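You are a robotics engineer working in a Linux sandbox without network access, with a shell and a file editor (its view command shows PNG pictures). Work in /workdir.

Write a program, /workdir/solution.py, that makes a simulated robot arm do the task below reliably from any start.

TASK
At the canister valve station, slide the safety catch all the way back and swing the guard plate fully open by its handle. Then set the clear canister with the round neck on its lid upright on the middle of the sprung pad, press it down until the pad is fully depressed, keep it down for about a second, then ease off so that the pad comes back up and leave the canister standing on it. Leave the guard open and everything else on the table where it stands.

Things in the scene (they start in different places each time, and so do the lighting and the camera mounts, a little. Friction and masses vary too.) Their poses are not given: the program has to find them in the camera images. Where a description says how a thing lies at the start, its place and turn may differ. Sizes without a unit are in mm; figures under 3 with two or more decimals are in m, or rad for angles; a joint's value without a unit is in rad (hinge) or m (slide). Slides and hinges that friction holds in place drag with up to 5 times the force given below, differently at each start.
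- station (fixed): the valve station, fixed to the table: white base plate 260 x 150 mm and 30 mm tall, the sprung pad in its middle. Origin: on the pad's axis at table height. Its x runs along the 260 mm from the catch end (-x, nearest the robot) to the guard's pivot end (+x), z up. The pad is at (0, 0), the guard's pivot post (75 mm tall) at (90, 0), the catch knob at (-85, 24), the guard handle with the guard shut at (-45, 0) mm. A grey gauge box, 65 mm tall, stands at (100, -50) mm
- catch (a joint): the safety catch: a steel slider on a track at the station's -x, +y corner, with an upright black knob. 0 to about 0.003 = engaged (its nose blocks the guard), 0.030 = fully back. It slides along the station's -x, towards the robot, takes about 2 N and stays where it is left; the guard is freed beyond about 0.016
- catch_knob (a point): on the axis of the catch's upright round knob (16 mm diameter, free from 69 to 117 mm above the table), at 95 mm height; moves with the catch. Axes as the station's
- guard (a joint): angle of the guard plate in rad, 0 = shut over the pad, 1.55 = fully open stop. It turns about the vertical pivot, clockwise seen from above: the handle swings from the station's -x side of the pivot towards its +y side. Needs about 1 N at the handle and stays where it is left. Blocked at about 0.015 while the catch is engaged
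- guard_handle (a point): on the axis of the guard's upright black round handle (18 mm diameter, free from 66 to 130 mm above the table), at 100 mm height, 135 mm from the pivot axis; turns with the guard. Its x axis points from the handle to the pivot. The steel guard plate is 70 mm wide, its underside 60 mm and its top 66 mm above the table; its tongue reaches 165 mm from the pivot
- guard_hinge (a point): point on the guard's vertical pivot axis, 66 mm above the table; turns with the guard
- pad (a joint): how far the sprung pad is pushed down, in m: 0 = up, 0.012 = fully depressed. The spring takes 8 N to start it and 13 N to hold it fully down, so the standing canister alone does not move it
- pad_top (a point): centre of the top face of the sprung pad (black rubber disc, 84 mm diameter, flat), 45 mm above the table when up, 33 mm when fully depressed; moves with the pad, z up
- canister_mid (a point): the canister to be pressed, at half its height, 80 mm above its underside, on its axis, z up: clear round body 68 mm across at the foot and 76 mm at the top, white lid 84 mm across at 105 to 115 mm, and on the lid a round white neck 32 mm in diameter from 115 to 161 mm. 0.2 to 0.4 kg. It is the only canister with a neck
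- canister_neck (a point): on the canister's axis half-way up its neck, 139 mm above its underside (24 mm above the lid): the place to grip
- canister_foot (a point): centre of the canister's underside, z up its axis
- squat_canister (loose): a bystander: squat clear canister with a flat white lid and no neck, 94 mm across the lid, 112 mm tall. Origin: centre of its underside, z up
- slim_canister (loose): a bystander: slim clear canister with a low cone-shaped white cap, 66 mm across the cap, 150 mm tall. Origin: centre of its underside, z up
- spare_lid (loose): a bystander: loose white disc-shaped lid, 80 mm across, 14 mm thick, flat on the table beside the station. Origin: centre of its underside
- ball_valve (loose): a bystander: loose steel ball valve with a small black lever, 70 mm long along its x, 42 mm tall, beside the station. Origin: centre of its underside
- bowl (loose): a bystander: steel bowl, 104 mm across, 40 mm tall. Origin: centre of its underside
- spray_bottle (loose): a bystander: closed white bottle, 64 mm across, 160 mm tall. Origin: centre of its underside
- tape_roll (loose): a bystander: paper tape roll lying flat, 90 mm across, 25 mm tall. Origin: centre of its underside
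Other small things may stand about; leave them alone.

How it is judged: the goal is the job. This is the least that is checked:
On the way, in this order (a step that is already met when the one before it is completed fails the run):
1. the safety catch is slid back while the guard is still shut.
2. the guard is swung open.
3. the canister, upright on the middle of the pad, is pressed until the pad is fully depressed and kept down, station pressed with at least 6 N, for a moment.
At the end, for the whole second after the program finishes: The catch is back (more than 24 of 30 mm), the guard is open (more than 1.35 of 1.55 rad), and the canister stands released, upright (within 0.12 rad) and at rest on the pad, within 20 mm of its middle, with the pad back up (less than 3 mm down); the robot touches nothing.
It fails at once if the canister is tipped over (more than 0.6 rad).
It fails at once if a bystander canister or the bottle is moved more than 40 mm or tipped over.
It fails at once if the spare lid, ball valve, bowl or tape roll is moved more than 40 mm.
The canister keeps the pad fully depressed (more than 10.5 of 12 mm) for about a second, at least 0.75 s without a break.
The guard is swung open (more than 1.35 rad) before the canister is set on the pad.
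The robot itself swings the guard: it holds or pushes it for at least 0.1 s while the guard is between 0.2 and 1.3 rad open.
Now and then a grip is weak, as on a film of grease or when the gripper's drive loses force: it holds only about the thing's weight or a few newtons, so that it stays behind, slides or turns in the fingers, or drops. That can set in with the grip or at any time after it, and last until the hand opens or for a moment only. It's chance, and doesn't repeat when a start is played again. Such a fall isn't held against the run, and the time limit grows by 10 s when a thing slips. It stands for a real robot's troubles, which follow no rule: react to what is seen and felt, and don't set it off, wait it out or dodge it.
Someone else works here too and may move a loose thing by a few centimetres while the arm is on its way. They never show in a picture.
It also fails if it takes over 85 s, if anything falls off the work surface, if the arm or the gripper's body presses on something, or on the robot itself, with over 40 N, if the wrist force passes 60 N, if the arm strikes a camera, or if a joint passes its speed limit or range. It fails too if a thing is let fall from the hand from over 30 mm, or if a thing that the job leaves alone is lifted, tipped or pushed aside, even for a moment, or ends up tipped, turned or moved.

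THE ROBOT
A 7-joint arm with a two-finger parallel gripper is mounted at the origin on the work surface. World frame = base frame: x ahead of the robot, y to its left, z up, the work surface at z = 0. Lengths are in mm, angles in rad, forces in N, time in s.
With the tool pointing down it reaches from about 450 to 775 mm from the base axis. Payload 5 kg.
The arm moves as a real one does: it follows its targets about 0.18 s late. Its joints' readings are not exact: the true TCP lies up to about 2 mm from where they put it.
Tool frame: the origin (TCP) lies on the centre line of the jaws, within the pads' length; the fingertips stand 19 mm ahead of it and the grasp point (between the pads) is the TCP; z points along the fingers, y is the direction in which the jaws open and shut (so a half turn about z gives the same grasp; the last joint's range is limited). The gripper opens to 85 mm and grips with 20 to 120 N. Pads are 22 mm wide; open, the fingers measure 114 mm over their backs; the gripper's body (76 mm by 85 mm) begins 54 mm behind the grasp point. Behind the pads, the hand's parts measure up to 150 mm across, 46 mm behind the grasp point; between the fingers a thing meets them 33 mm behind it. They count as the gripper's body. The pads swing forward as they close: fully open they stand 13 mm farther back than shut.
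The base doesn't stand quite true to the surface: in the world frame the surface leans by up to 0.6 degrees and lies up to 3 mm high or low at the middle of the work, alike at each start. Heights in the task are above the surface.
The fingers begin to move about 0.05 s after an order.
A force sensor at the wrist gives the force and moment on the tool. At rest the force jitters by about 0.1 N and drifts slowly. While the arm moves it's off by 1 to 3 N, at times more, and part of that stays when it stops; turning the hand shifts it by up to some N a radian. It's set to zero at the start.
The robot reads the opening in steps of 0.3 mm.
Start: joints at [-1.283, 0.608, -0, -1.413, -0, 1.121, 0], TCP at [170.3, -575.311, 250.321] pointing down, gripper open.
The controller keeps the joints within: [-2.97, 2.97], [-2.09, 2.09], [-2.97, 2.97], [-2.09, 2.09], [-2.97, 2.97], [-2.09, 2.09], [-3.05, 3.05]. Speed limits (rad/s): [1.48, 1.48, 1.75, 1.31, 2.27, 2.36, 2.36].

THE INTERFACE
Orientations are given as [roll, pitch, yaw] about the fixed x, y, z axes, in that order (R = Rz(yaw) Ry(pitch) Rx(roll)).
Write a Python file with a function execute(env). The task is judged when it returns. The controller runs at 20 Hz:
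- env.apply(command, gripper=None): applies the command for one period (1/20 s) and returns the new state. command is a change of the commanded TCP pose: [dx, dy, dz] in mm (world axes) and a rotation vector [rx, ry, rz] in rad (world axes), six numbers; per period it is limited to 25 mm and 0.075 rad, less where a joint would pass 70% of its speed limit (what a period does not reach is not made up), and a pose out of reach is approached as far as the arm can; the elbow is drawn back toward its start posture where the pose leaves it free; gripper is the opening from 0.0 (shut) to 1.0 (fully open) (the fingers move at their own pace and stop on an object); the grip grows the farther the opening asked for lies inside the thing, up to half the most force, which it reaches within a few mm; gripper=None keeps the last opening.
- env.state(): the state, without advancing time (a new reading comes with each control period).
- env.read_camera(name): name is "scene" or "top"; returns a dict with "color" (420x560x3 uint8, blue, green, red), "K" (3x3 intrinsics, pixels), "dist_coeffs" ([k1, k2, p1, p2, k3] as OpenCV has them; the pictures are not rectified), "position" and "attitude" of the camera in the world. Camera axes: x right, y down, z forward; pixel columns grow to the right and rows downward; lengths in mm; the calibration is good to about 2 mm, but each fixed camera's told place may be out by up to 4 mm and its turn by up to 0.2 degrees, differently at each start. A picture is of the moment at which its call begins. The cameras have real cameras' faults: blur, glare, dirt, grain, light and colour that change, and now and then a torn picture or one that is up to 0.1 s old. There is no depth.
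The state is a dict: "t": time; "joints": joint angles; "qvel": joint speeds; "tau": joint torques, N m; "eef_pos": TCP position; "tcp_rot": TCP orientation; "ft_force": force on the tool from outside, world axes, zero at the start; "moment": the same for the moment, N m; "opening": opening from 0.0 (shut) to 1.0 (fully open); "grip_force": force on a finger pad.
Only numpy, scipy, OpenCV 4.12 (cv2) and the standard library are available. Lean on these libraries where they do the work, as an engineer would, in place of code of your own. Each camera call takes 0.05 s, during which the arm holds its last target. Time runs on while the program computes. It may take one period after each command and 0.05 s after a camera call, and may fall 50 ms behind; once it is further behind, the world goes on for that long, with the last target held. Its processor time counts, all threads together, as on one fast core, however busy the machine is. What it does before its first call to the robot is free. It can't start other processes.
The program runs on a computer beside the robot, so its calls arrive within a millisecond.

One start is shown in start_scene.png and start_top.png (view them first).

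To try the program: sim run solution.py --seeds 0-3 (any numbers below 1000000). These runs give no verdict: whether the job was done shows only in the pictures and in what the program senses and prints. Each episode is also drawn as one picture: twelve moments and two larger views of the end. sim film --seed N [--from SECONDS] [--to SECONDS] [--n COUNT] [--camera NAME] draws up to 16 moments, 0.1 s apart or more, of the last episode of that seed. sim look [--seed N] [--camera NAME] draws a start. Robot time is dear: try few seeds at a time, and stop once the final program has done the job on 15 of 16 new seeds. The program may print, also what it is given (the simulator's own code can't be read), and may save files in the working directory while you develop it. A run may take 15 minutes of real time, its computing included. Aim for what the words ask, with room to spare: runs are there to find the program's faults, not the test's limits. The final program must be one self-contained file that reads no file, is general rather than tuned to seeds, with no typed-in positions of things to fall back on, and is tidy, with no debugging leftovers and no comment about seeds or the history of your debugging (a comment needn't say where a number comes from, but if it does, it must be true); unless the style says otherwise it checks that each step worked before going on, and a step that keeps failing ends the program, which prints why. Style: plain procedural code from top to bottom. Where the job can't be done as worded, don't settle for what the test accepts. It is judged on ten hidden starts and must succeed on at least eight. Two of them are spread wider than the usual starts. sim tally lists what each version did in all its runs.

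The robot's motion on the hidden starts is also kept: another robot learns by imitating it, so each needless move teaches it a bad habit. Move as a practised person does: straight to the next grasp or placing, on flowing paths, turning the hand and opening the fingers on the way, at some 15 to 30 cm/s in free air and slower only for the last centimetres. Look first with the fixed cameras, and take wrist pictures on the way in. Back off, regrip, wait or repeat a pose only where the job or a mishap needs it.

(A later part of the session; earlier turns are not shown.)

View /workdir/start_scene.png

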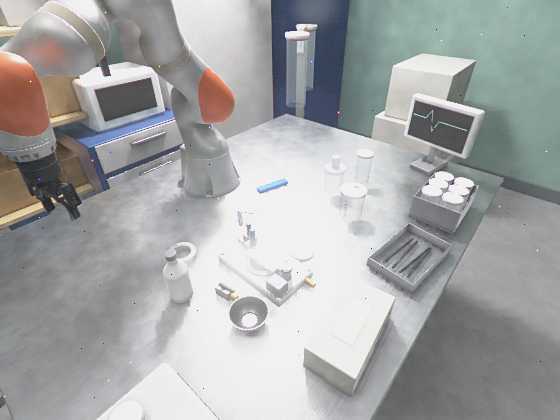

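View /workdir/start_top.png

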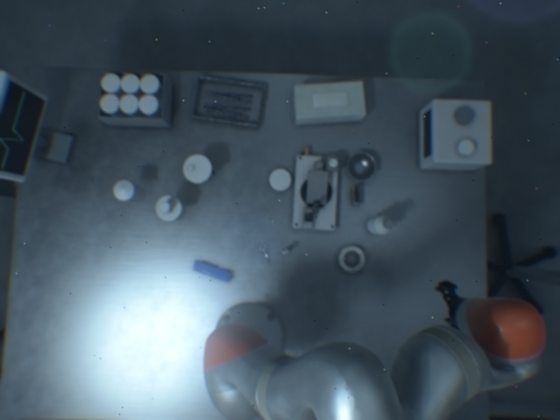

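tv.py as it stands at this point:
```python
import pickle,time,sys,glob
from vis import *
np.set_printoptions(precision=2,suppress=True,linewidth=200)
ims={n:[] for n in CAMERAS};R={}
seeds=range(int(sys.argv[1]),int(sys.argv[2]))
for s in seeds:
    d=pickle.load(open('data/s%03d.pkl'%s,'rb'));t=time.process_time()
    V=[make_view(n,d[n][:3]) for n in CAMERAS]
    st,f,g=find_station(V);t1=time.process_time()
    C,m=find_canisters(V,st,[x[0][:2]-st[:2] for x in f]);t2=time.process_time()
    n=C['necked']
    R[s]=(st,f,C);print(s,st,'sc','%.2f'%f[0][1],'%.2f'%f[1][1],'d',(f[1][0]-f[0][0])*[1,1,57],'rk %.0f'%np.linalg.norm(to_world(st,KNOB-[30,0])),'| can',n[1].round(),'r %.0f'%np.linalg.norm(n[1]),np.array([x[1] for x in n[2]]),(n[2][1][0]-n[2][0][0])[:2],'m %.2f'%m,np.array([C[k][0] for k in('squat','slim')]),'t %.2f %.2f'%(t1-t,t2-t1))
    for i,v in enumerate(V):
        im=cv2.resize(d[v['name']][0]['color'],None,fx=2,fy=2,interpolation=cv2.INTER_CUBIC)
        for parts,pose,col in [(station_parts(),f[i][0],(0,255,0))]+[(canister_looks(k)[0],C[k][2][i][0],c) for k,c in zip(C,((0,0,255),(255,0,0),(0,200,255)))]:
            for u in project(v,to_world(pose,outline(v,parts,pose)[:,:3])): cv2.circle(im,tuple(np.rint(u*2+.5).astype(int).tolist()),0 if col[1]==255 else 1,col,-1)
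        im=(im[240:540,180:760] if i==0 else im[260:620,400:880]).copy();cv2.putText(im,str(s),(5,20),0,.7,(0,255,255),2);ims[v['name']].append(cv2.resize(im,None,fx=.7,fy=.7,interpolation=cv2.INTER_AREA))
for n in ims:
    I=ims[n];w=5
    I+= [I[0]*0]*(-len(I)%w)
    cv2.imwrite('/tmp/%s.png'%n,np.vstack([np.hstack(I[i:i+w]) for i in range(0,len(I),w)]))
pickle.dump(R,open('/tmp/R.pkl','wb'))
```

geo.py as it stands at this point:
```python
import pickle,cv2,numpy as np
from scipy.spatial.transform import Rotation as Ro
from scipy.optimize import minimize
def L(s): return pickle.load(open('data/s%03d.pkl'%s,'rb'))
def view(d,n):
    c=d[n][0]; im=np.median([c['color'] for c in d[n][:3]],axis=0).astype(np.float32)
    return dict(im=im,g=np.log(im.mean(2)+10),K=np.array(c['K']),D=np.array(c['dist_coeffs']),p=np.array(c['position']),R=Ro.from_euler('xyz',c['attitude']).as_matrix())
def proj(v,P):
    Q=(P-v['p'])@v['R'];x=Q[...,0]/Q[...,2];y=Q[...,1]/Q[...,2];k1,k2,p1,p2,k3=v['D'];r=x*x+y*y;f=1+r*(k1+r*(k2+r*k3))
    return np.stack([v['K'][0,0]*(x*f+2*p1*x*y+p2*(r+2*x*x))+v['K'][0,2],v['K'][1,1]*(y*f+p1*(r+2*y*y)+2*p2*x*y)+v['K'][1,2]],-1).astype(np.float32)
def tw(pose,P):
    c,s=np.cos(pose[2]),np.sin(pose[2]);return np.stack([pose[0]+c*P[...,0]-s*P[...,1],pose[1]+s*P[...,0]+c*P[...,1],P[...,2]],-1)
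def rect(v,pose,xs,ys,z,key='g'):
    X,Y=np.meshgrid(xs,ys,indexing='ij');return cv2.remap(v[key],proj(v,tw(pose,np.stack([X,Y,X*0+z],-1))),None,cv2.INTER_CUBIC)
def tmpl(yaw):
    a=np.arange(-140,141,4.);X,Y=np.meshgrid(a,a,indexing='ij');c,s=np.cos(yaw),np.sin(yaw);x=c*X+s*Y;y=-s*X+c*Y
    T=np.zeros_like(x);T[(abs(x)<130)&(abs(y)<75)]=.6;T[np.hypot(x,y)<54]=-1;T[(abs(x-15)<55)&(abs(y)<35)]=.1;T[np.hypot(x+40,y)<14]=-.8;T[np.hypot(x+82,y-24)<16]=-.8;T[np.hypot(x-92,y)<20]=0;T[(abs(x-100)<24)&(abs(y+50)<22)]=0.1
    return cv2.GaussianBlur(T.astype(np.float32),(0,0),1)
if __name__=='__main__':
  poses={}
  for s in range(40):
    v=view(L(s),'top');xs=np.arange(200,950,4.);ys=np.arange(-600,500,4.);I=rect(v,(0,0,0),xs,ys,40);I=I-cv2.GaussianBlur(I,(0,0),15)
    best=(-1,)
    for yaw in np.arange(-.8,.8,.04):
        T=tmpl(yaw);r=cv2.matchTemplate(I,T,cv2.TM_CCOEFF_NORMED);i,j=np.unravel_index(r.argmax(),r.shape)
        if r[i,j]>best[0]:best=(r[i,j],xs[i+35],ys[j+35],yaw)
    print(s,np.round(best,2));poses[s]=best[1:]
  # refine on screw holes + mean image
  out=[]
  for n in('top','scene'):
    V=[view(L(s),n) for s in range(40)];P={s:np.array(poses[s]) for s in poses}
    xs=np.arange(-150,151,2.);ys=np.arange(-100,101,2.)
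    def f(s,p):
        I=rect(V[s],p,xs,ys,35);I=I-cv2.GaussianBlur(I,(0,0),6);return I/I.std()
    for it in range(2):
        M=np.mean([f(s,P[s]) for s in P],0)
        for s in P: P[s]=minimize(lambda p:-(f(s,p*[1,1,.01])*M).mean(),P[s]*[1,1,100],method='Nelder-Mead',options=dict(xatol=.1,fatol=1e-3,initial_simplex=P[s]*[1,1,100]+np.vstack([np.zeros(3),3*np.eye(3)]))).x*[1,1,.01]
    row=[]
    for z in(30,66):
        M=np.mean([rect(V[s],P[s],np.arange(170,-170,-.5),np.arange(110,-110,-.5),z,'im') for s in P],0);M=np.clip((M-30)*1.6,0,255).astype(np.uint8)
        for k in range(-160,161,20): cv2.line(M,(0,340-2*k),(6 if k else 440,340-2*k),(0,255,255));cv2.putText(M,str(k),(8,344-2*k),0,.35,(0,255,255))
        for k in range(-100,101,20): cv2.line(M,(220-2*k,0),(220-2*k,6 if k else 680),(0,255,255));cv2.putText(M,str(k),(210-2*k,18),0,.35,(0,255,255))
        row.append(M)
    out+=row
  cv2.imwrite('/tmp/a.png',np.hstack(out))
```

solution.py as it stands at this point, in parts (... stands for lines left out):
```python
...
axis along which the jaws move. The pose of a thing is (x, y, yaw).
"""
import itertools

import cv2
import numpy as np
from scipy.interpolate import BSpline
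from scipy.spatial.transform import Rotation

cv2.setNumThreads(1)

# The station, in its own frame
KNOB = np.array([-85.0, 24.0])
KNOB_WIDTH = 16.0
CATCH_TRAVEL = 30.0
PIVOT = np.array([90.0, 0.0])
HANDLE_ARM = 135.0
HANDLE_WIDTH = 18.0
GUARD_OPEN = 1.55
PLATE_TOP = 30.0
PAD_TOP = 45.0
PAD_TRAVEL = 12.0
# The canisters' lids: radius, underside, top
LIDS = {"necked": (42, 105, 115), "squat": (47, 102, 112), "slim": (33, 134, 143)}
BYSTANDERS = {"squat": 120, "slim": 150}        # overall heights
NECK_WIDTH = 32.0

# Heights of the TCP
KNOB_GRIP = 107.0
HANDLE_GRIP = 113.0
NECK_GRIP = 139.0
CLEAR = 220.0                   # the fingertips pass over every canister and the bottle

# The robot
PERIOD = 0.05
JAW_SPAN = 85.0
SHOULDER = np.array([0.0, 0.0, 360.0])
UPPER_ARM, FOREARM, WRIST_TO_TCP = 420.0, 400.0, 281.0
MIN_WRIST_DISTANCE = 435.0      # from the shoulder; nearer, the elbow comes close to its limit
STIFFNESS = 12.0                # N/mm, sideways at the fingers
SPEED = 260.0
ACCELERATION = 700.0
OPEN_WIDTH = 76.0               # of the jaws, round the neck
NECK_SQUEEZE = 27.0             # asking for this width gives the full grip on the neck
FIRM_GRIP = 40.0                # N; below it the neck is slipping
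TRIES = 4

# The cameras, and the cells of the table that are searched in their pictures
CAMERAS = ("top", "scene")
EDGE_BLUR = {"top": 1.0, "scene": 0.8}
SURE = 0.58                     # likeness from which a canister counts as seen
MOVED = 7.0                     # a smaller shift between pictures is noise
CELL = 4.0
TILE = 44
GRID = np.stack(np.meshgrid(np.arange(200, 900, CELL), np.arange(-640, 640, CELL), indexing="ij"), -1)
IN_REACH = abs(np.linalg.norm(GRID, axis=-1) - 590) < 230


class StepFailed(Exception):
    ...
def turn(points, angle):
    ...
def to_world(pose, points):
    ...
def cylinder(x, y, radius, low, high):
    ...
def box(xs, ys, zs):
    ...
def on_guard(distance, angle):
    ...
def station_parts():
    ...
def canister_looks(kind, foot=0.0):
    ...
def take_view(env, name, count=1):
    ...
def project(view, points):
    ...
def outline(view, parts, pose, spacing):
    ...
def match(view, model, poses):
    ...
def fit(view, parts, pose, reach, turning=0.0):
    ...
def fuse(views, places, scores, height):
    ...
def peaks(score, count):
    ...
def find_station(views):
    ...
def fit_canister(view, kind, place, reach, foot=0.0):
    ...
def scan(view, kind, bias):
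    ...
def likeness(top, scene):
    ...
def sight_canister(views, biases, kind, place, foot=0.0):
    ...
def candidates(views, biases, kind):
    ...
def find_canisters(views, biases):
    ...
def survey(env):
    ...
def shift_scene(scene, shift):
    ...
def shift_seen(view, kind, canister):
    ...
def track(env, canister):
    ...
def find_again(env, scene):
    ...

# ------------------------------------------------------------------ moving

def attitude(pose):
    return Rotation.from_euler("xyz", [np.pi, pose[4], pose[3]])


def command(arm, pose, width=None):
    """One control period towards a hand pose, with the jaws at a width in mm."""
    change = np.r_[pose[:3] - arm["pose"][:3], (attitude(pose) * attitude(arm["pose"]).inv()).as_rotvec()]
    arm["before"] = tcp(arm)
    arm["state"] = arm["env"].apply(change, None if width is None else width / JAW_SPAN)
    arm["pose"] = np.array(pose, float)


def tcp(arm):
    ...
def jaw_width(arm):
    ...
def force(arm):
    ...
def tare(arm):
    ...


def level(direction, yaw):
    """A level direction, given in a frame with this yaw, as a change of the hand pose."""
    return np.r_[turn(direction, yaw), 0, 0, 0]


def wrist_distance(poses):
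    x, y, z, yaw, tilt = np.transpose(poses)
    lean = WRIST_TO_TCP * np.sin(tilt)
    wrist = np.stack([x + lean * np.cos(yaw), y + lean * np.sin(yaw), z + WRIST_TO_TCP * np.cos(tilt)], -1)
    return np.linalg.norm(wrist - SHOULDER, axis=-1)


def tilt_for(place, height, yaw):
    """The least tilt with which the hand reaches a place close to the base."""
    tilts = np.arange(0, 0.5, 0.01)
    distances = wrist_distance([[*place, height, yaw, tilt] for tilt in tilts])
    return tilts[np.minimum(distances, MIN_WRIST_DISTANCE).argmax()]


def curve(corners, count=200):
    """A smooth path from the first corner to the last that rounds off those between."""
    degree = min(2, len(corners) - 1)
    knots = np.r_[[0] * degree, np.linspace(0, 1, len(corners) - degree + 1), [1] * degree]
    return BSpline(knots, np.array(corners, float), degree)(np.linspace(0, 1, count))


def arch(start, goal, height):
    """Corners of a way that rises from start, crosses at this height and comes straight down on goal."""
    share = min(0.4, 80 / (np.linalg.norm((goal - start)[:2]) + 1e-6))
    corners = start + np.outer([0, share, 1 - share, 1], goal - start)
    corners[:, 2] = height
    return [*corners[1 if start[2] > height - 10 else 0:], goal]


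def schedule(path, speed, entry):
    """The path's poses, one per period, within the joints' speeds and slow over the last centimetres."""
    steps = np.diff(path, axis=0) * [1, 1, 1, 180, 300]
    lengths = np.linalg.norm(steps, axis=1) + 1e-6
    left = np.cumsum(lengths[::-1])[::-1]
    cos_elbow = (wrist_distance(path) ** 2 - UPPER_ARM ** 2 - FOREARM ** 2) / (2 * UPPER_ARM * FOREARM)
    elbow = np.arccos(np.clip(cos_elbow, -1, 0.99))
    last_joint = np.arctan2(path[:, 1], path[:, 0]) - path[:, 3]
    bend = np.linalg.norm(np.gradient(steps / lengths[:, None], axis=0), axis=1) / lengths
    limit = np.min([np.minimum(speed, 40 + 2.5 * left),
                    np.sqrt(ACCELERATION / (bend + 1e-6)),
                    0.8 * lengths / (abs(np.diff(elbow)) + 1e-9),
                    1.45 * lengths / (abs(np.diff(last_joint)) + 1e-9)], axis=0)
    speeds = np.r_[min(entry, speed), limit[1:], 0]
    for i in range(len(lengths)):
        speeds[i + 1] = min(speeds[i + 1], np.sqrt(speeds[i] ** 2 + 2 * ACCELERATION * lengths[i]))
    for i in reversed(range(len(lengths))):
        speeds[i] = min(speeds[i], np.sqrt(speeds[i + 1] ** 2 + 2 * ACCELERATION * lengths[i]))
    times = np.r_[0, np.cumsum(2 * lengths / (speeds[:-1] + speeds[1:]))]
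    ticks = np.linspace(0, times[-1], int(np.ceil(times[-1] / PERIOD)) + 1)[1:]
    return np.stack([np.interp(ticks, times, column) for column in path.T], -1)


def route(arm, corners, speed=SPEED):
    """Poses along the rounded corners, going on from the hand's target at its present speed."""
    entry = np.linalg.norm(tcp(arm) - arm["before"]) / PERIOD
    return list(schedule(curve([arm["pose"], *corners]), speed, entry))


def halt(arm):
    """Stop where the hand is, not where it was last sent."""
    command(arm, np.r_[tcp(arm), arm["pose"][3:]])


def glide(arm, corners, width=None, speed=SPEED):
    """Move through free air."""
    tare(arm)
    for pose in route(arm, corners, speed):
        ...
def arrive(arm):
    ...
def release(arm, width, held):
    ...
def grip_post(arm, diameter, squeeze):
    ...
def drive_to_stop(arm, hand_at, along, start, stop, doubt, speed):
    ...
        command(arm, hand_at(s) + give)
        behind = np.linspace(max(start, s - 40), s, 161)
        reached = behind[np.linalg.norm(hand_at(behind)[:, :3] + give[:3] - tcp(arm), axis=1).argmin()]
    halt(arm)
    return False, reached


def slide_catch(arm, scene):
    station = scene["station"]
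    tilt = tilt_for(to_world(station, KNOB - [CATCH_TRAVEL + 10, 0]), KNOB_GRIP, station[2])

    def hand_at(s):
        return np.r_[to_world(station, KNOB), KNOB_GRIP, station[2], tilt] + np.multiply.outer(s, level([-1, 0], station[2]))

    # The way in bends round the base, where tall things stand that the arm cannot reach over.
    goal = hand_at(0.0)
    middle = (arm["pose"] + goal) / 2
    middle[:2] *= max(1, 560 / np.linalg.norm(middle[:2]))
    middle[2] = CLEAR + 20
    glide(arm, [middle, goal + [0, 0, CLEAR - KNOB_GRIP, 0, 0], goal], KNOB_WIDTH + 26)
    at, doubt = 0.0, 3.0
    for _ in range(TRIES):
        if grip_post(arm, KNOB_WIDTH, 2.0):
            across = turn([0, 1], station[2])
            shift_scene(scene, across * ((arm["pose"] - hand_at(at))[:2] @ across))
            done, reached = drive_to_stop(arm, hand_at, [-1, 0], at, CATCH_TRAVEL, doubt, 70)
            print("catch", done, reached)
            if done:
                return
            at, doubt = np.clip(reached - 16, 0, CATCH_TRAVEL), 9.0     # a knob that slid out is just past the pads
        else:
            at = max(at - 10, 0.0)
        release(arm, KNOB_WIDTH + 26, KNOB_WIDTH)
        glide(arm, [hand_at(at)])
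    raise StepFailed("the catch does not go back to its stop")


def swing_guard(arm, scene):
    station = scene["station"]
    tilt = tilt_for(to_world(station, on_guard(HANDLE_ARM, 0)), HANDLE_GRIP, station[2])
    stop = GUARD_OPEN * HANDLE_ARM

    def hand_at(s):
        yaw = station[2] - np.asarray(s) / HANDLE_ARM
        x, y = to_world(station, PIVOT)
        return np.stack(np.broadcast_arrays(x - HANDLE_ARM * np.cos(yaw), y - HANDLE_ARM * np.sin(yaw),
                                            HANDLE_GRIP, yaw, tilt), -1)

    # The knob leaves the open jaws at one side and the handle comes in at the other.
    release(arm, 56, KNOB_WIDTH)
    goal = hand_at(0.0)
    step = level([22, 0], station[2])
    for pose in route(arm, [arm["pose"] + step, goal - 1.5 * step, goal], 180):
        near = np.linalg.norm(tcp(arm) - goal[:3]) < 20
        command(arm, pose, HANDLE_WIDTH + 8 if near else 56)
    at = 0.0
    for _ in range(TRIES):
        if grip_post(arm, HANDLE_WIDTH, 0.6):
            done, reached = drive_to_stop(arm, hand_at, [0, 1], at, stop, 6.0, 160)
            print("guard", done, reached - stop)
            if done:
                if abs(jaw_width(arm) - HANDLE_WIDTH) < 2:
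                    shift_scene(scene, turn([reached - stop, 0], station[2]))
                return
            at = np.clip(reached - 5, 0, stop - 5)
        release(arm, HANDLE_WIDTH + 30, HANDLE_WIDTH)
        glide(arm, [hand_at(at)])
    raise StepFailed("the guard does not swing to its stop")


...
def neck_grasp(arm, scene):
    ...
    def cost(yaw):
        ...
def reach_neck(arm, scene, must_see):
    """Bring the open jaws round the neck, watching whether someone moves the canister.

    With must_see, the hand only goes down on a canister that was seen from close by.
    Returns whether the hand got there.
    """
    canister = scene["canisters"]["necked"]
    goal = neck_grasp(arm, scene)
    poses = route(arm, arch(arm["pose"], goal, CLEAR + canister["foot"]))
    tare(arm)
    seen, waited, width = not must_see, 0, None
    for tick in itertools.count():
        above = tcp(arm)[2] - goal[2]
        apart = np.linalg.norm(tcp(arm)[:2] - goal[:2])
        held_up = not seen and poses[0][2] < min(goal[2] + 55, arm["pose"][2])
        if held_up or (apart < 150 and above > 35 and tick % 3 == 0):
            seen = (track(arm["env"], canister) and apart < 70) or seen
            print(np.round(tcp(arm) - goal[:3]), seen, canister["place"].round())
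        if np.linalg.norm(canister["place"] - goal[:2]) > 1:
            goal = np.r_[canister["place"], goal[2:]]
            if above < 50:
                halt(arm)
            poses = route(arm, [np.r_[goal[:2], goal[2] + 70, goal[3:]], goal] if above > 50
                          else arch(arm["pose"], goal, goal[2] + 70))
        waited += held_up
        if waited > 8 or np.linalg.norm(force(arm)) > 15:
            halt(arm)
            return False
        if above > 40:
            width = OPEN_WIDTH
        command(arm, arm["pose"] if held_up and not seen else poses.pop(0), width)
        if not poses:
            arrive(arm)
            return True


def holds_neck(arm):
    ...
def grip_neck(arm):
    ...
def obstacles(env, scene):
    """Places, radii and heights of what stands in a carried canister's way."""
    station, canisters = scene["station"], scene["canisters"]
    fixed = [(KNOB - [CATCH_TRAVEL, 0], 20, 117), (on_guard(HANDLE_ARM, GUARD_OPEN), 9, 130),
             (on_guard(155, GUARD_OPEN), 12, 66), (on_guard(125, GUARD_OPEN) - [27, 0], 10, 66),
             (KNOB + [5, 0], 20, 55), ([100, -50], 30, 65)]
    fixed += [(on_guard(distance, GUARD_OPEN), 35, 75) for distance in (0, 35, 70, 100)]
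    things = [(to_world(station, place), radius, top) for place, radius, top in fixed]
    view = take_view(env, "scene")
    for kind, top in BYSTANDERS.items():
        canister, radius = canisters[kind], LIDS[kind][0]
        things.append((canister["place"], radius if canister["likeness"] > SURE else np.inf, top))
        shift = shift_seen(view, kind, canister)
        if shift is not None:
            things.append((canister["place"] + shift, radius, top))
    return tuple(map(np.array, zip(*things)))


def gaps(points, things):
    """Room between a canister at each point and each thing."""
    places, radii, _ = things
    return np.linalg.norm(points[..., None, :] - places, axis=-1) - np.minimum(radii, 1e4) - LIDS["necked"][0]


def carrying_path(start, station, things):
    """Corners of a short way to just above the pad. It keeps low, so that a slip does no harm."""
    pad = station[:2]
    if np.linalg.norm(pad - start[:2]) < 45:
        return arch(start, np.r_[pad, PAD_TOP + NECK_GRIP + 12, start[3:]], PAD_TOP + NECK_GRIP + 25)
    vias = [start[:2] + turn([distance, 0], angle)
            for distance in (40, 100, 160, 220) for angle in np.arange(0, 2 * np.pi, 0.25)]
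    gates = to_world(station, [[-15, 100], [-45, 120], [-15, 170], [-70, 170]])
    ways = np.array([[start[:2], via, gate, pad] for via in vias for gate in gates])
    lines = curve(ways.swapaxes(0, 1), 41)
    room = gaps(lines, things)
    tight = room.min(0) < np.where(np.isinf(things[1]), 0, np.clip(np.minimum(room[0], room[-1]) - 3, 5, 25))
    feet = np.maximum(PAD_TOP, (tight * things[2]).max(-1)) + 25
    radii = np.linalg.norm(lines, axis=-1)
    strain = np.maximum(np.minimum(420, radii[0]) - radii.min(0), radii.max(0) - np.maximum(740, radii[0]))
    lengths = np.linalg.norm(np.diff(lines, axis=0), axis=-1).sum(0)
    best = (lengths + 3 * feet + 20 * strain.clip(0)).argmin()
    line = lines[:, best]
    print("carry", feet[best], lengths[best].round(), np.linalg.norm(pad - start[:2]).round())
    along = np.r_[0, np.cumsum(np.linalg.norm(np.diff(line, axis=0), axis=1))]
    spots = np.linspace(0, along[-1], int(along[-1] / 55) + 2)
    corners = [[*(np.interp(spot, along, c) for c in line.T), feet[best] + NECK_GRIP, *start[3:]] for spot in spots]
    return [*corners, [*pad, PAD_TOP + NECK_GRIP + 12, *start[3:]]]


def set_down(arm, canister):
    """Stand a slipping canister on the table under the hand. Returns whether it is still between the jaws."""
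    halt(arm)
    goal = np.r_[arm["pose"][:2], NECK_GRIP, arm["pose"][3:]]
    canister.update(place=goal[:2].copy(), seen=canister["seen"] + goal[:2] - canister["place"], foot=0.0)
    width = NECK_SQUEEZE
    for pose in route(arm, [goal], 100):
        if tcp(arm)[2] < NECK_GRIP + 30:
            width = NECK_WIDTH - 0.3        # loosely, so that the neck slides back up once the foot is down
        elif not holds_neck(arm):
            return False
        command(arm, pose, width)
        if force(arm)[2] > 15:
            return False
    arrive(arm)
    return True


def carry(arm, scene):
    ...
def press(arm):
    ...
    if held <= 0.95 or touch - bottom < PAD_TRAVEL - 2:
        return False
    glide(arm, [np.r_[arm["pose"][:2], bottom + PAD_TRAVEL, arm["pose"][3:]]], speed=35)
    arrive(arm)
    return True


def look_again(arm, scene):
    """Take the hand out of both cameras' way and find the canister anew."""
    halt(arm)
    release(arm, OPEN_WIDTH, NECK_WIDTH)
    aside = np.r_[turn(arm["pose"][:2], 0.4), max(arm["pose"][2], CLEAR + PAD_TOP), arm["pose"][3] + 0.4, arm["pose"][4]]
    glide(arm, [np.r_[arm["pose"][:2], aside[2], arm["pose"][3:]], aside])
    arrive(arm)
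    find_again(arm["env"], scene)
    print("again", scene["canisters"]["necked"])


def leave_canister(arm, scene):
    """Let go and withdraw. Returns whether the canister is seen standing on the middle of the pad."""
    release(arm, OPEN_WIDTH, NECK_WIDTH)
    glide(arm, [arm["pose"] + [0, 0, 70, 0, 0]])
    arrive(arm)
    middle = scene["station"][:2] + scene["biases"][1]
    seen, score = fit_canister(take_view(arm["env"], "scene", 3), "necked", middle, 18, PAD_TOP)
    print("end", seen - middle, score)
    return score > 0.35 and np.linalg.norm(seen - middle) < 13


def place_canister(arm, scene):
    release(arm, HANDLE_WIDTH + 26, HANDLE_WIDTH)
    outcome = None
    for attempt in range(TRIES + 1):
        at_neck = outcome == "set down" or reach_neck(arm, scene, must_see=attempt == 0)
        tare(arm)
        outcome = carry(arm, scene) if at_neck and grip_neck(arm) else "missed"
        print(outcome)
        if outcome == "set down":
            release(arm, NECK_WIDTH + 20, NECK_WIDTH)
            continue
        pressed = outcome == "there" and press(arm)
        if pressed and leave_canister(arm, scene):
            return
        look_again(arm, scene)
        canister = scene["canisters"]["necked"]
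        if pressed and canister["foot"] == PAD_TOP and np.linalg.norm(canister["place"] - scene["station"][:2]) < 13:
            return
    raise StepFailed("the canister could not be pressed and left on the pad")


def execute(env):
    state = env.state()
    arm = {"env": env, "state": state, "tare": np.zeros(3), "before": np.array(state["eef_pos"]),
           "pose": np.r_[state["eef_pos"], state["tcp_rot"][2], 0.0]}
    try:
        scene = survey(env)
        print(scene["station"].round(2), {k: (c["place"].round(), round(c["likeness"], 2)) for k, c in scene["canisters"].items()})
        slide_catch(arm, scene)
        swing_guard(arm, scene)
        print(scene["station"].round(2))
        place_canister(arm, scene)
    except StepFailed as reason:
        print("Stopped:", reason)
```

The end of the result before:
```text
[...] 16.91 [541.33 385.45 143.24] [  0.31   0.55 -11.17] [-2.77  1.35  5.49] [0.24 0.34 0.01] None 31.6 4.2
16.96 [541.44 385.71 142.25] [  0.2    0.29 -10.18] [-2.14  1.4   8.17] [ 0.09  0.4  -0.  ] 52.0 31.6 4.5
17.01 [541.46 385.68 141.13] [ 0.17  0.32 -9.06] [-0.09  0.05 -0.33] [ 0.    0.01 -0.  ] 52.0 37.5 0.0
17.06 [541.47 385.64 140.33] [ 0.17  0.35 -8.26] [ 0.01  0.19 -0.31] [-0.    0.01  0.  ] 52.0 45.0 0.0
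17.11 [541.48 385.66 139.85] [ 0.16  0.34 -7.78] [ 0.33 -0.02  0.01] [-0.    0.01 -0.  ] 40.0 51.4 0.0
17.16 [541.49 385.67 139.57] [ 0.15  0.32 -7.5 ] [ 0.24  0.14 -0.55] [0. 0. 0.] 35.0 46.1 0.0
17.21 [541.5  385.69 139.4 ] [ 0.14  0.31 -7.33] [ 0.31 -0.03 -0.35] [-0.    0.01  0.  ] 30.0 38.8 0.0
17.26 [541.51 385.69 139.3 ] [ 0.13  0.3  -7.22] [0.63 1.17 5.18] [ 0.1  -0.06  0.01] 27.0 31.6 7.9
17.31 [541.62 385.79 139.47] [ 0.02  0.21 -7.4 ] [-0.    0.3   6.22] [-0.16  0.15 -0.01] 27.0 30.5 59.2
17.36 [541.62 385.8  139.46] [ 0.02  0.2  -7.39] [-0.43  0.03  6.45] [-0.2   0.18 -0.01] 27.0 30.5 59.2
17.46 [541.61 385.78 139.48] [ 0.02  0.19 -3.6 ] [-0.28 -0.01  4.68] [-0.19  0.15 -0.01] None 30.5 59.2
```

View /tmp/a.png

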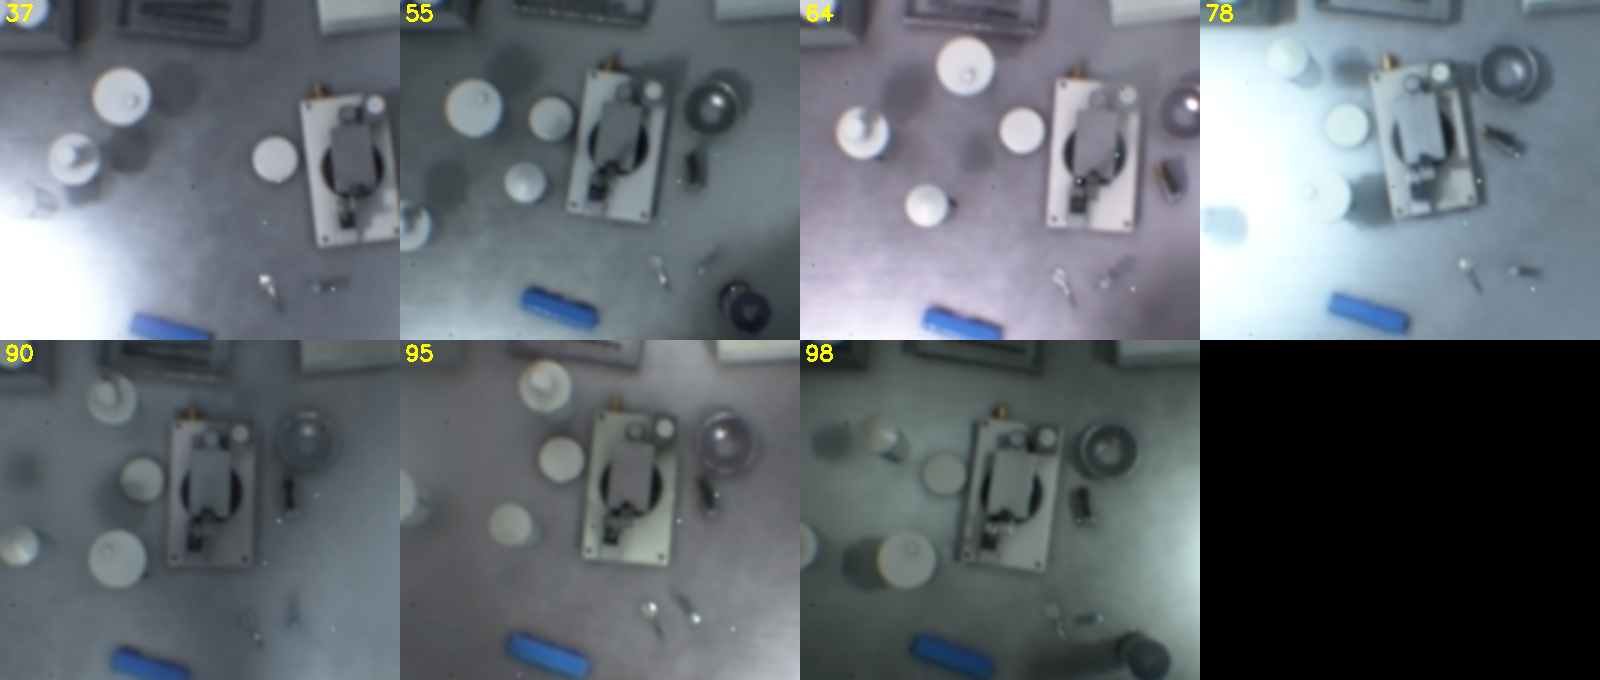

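```bash
cd /workdir; python3 - <<'E'
s=open('solution.py').read()
def rep(a,b):
    global s
    assert s.count(a)==1,a
    s=s.replace(a,b)
def between(a,b,t):
    global s
    i=s.index(a);j=s.index(b);s=s[:i]+t+s[j:]
rep('HANDLE_GRIP = 113.0','HANDLE_GRIP = 124.0')
rep('MOVED = 7.0 ','MOVED = 10.0')
rep('STIFFNESS = 12.0','JOINT_RATES = np.array([0.8, 1.4])      # rad/s that the elbow and the last joint may take\nSTIFFNESS = 12.0')
between('def command(','def tcp(','''def wrist_distance(poses):
    x, y, z, yaw, tilt = np.transpose(poses)
    lean = WRIST_TO_TCP * np.sin(tilt)
    wrist = np.stack([x + lean * np.cos(yaw), y + lean * np.sin(yaw), z + WRIST_TO_TCP * np.cos(tilt)], -1)
    return np.linalg.norm(wrist - SHOULDER, axis=-1)


def joint_times(path):
    """The least time that the elbow and the last joint need for each step of a path."""
    cos_elbow = (wrist_distance(path) ** 2 - UPPER_ARM ** 2 - FOREARM ** 2) / (2 * UPPER_ARM * FOREARM)
    angles = np.c_[np.arccos(np.clip(cos_elbow, -1, 0.99)), np.arctan2(path[:, 1], path[:, 0]) - path[:, 3]]
    return (abs(np.diff(angles, axis=0)) / JOINT_RATES).max(1)


def command(arm, pose, width=None):
    """One period towards a hand pose, no farther than the controller takes it. Jaw width in mm."""
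    step = pose - arm["pose"]
    excess = max(1, np.linalg.norm(step[:3]) / 20, np.linalg.norm(step[3:]) / 0.072,
                 joint_times(np.array([arm["pose"], pose]))[0] / (1.08 * PERIOD))
    pose = arm["pose"] + step / excess
    change = np.r_[step[:3] / excess, (attitude(pose) * attitude(arm["pose"]).inv()).as_rotvec()]
    arm["before"] = tcp(arm)
    arm["state"] = arm["env"].apply(change, None if width is None else width / JAW_SPAN)
    arm["pose"] = pose


''')
i=s.rindex('def wrist_distance');j=s.index('def tilt_for');s=s[:i]+s[j:]
between('    cos_elbow = (wrist_distance(path) ** 2 - UPPER_ARM ** 2 - FOREARM ** 2) / (2 * UPPER_ARM * FOREARM)\n    elbow','    bend = ','')
rep('''                    0.8 * lengths / (abs(np.diff(elbow)) + 1e-9),
                    1.45 * lengths / (abs(np.diff(last_joint)) + 1e-9)], axis=0)''','''                    lengths / (joint_times(path) + 1e-9)], axis=0)''')
rep("[1, 1, 1, 180, 300]","[1, 1, 1, 190, 300]")
rep('''def halt(arm):
    """Stop where the hand is, not where it was last sent."""
    command(arm, np.r_[tcp(arm), arm["pose"][3:]])
''','''def halt(arm, width=None):
    """Stop where the hand is, not where it was last sent."""
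    here = np.r_[tcp(arm), arm["pose"][3:]]
    while not np.allclose(arm["pose"], here):
        command(arm, here, width)
''')
rep('release(arm, 56, KNOB_WIDTH)','release(arm, 46, KNOB_WIDTH)')
rep('if near else 56)','if near else 46)')
rep('''        if held_up or (apart < 150 and above > 35 and tick % 3 == 0):''','''        if held_up or (apart < 160 and above > 32 and tick % (2 if apart < 40 else 4) == 0):''')
rep('''    fixed += [(on_guard(distance''','''    fixed += [(on_guard(distance''')
rep("np.minimum(radii, 1e4)","radii")
rep('''        things.append((canister["place"], radius if canister["likeness"] > SURE else np.inf, top))
''','''        things.append((canister["place"], radius, top))
''')
rep('''    tight = room.min(0) < np.where(np.isinf(things[1]), 0, np.clip(np.minimum(room[0], room[-1]) - 3, 5, 25))
    feet = np.maximum(PAD_TOP, (tight * things[2]).max(-1)) + 25''','''    tight = room.min(0) < np.clip(np.minimum(room[0], room[-1]) - 3, 5, 25)
    feet = np.maximum(lowest, (tight * things[2]).max(-1)) + 25''')
rep('def carrying_path(start, station, things):','def carrying_path(start, station, things, lowest):')
between('def set_down(','def look_again','''def set_down(arm, canister, foot):
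    """Stand the canister on the surface under the hand. Returns whether it is still between the jaws."""
    command(arm, np.r_[arm["pose"][:2], tcp(arm)[2], arm["pose"][3:]])
    goal = np.r_[arm["pose"][:2], foot + NECK_GRIP, arm["pose"][3:]]
    canister.update(seen=canister["seen"] + goal[:2] - canister["place"], place=goal[:2].copy(), foot=foot)
    width = NECK_SQUEEZE
    for pose in route(arm, [goal], 100):
        if tcp(arm)[2] < goal[2] + 30:
            width = NECK_WIDTH - 0.4        # loosely, so that a neck that slid down can slide back up
        elif not holds_neck(arm):
            return False
        command(arm, pose, width)
        if force(arm)[2] > 25:
            return False
    arrive(arm)
    return True


def carry(arm, scene):
    """Carry the canister to just above the pad; if it slips, stand it on the nearest safe spot.

    Returns "there", "set down" or "lost".
    """
    station, canisters = scene["station"], scene["canisters"]
    canister = canisters["necked"]
    things = obstacles(arm["env"], scene)
    lowest = max([PAD_TOP] + [top for kind, top in BYSTANDERS.items() if canisters[kind]["likeness"] < SURE])
    slipping = False
    for pose in route(arm, carrying_path(arm["pose"], station, things, lowest), 200):
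        command(arm, pose)
        if not holds_neck(arm):
            return "lost"
        if np.linalg.norm(force(arm)[:2]) > 15:
            halt(arm)
            raise StepFailed("the canister ran into something")
        if np.linalg.norm(tcp(arm)[:2] - station[:2]) > 15 or tcp(arm)[2] > arm["before"][2]:
            arm["tare"] += 0.2 * force(arm)         # follows the canister's weight and the sensor's drift
        elif force(arm)[2] > TOUCH:
            break
        slipping = slipping or arm["state"]["grip_force"] < FIRM_GRIP
        at_start = np.linalg.norm(pose[:2] - canister["place"]) < 10 and canister["foot"] == 0
        free_below = np.linalg.norm(pose[:2] - station[:2]) > 220 and gaps(pose[:2], things).min() > 10
        if slipping and (at_start or free_below):
            return "set down" if set_down(arm, canister, 0.0) else "lost"
    if slipping:
        return "set down" if set_down(arm, canister, PAD_TOP) else "lost"
    return "there"


def press(arm):
    """Lower the canister onto the pad, hold the pad down for a second and let it come up again.

    Returns whether that was done. The pad's spring takes 13 N at most, so more means it is on its stop.
    """
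    down = np.array([0, 0, -1.0, 0, 0])
    expected = PAD_TOP + NECK_GRIP
    while force(arm)[2] < TOUCH:
        if tcp(arm)[2] < expected - 15 or not holds_neck(arm):
            return False
        command(arm, arm["pose"] + down * 32 * PERIOD)
    touch = arm["before"][2]
    creep_from = max(touch, expected + 1) - PAD_TRAVEL + 1
    held = 0.0
    for _ in range(120):
        push = force(arm)[2]
        on_stop = push > (14 if held else 17)
        if not on_stop:
            step = np.clip(arm["pose"][2] - creep_from, 0.2, 1.5)
        elif held:
            step = np.clip(0.005 * (23 - push), -0.2, 0.1)
        else:
            step = arm["pose"][2] - tcp(arm)[2] + 0.6
        command(arm, arm["pose"] + down * step)
        held = held + PERIOD if on_stop else 0.0
        if held > HOLD:
            break
    bottom = tcp(arm)[2]
    print("press", touch, bottom)
    glide(arm, [np.r_[arm["pose"][:2], bottom + PAD_TRAVEL, arm["pose"][3:]]], speed=35)
    arrive(arm)
    return held > HOLD and touch - bottom > PAD_TRAVEL - 4


''')
rep('''    halt(arm)
    release(arm, OPEN_WIDTH, NECK_WIDTH)
    aside''','''    halt(arm, OPEN_WIDTH)
    release(arm, OPEN_WIDTH, NECK_WIDTH)
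    aside''')
rep('TRIES = 4\n','TOUCH = 4.5                     # N; well below what starts the pad\nHOLD = 0.92                     # s on the pad\'s stop\nTRIES = 4\n')
rep('release(arm, HANDLE_WIDTH + 26, HANDLE_WIDTH)','release(arm, HANDLE_WIDTH + 20, HANDLE_WIDTH)')
rep('def place_canister(','''def make_room(arm, scene):
    """If the necked canister stands where the guard or the hand on it will sweep, stand it aside."""
    station, canisters = scene["station"], scene["canisters"]
    sweep = to_world(station, [on_guard(HANDLE_ARM, angle) for angle in np.linspace(0, GUARD_OPEN, 30)])
    others = np.array([canisters[kind]["place"] for kind in BYSTANDERS])
    for attempt in range(TRIES):
        start = canisters["necked"]["place"]
        if cdist([start], sweep).min() > 84:
            return
        if not (reach_neck(arm, scene, must_see=attempt == 0) and grip_neck(arm)):
            look_again(arm, scene)
            continue
        start = arm["pose"][:2]
        spots = GRID[IN_REACH & (np.linalg.norm(GRID - start, axis=-1) < 200)]
        spots = spots[(cdist(spots, sweep).min(1) > 105) & (cdist(spots, [station[:2]])[:, 0] > 220)
                      & (np.minimum(cdist(spots, others), cdist((spots + start) / 2, others)).min(1) > 112)
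                      & (np.linalg.norm(spots, axis=1) < np.linalg.norm(start) + 5)]
        if not len(spots):
            raise StepFailed("the canister is in the guard's way and there is no room to stand it aside")
        spot = np.r_[spots[cdist(spots, [start]).argmin()], NECK_GRIP + 8, arm["pose"][3:]]
        for pose in route(arm, arch(arm["pose"], spot, NECK_GRIP + 25), 120):
            if arm["state"]["grip_force"] < FIRM_GRIP:
                break
            command(arm, pose)
        tare(arm)
        if holds_neck(arm) and set_down(arm, canisters["necked"], 0.0):
            release(arm, NECK_WIDTH + 24, NECK_WIDTH)
        else:
            look_again(arm, scene)
    raise StepFailed("the canister could not be taken out of the guard's way")


def place_canister(''')
rep('from scipy.spatial.transform','from scipy.spatial.distance import cdist\nfrom scipy.spatial.transform')
rep('        slide_catch(arm, scene)\n','        make_room(arm, scene)\n        slide_catch(arm, scene)\n')
between('def arch(','def schedule','''def arch(start, goal, height):
    """Corners of a way that rises from start, crosses at this height and comes straight down on goal.

    A long way bends round the base, keeping off the tall things that stand near it.
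    """
    span = np.linalg.norm((goal - start)[:2]) + 1e-6
    share = min(0.4, 90 / span)
    corners = start + np.outer([0, share, 0.5, 1 - share, 1], goal - start)
    corners[:, 2] = height
    if span > 300:
        corners[2, :2] *= max(1, 540 / np.linalg.norm(corners[2, :2]))
    return [*corners[2 if start[2] > height - 10 else 0:], goal]


''')
between('    # The way in bends round','    at, doubt = 0.0','''    glide(arm, arch(arm["pose"], hand_at(0.0), CLEAR + 5), KNOB_WIDTH + 26)
''')
open('solution.py','w').write(s)
E
cat > pp.py <<'E'
import pickle,numpy as np,cv2
from solution import *
R=pickle.load(open('/tmp/R.pkl','rb'));im=np.full((900,1300,3),255,np.uint8);m=[]
px=lambda p:np.c_[650-p[:,1],850-p[:,0]].astype(np.int32)
for s,(st,f,C) in R.items():
    start=np.array([170.3,-575.3,250.3,-1.283,0])
    g=np.r_[to_world(st,KNOB),107,st[2],0]
    for a,b in((start,g),)+(((start,np.r_[C['necked'][1],139,0,0]),) if s in(90,95) else ()):
        p=curve([a,*arch(a,b,225)]);cv2.polylines(im,[px(p)],False,(0,0,200));m.append(np.linalg.norm(p[:,:2]-[249,-186],axis=1).min()) if st[0]>510 else 0
cv2.circle(im,(650+186,850-249),28,0,2);cv2.imwrite('/tmp/a.png',im);print(np.sort(m)[:5])
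E
python3 pp.py
```

View /tmp/a.png

```text
[138.88352767 139.49957848 141.59720261 145.11021348 145.34740678]
```

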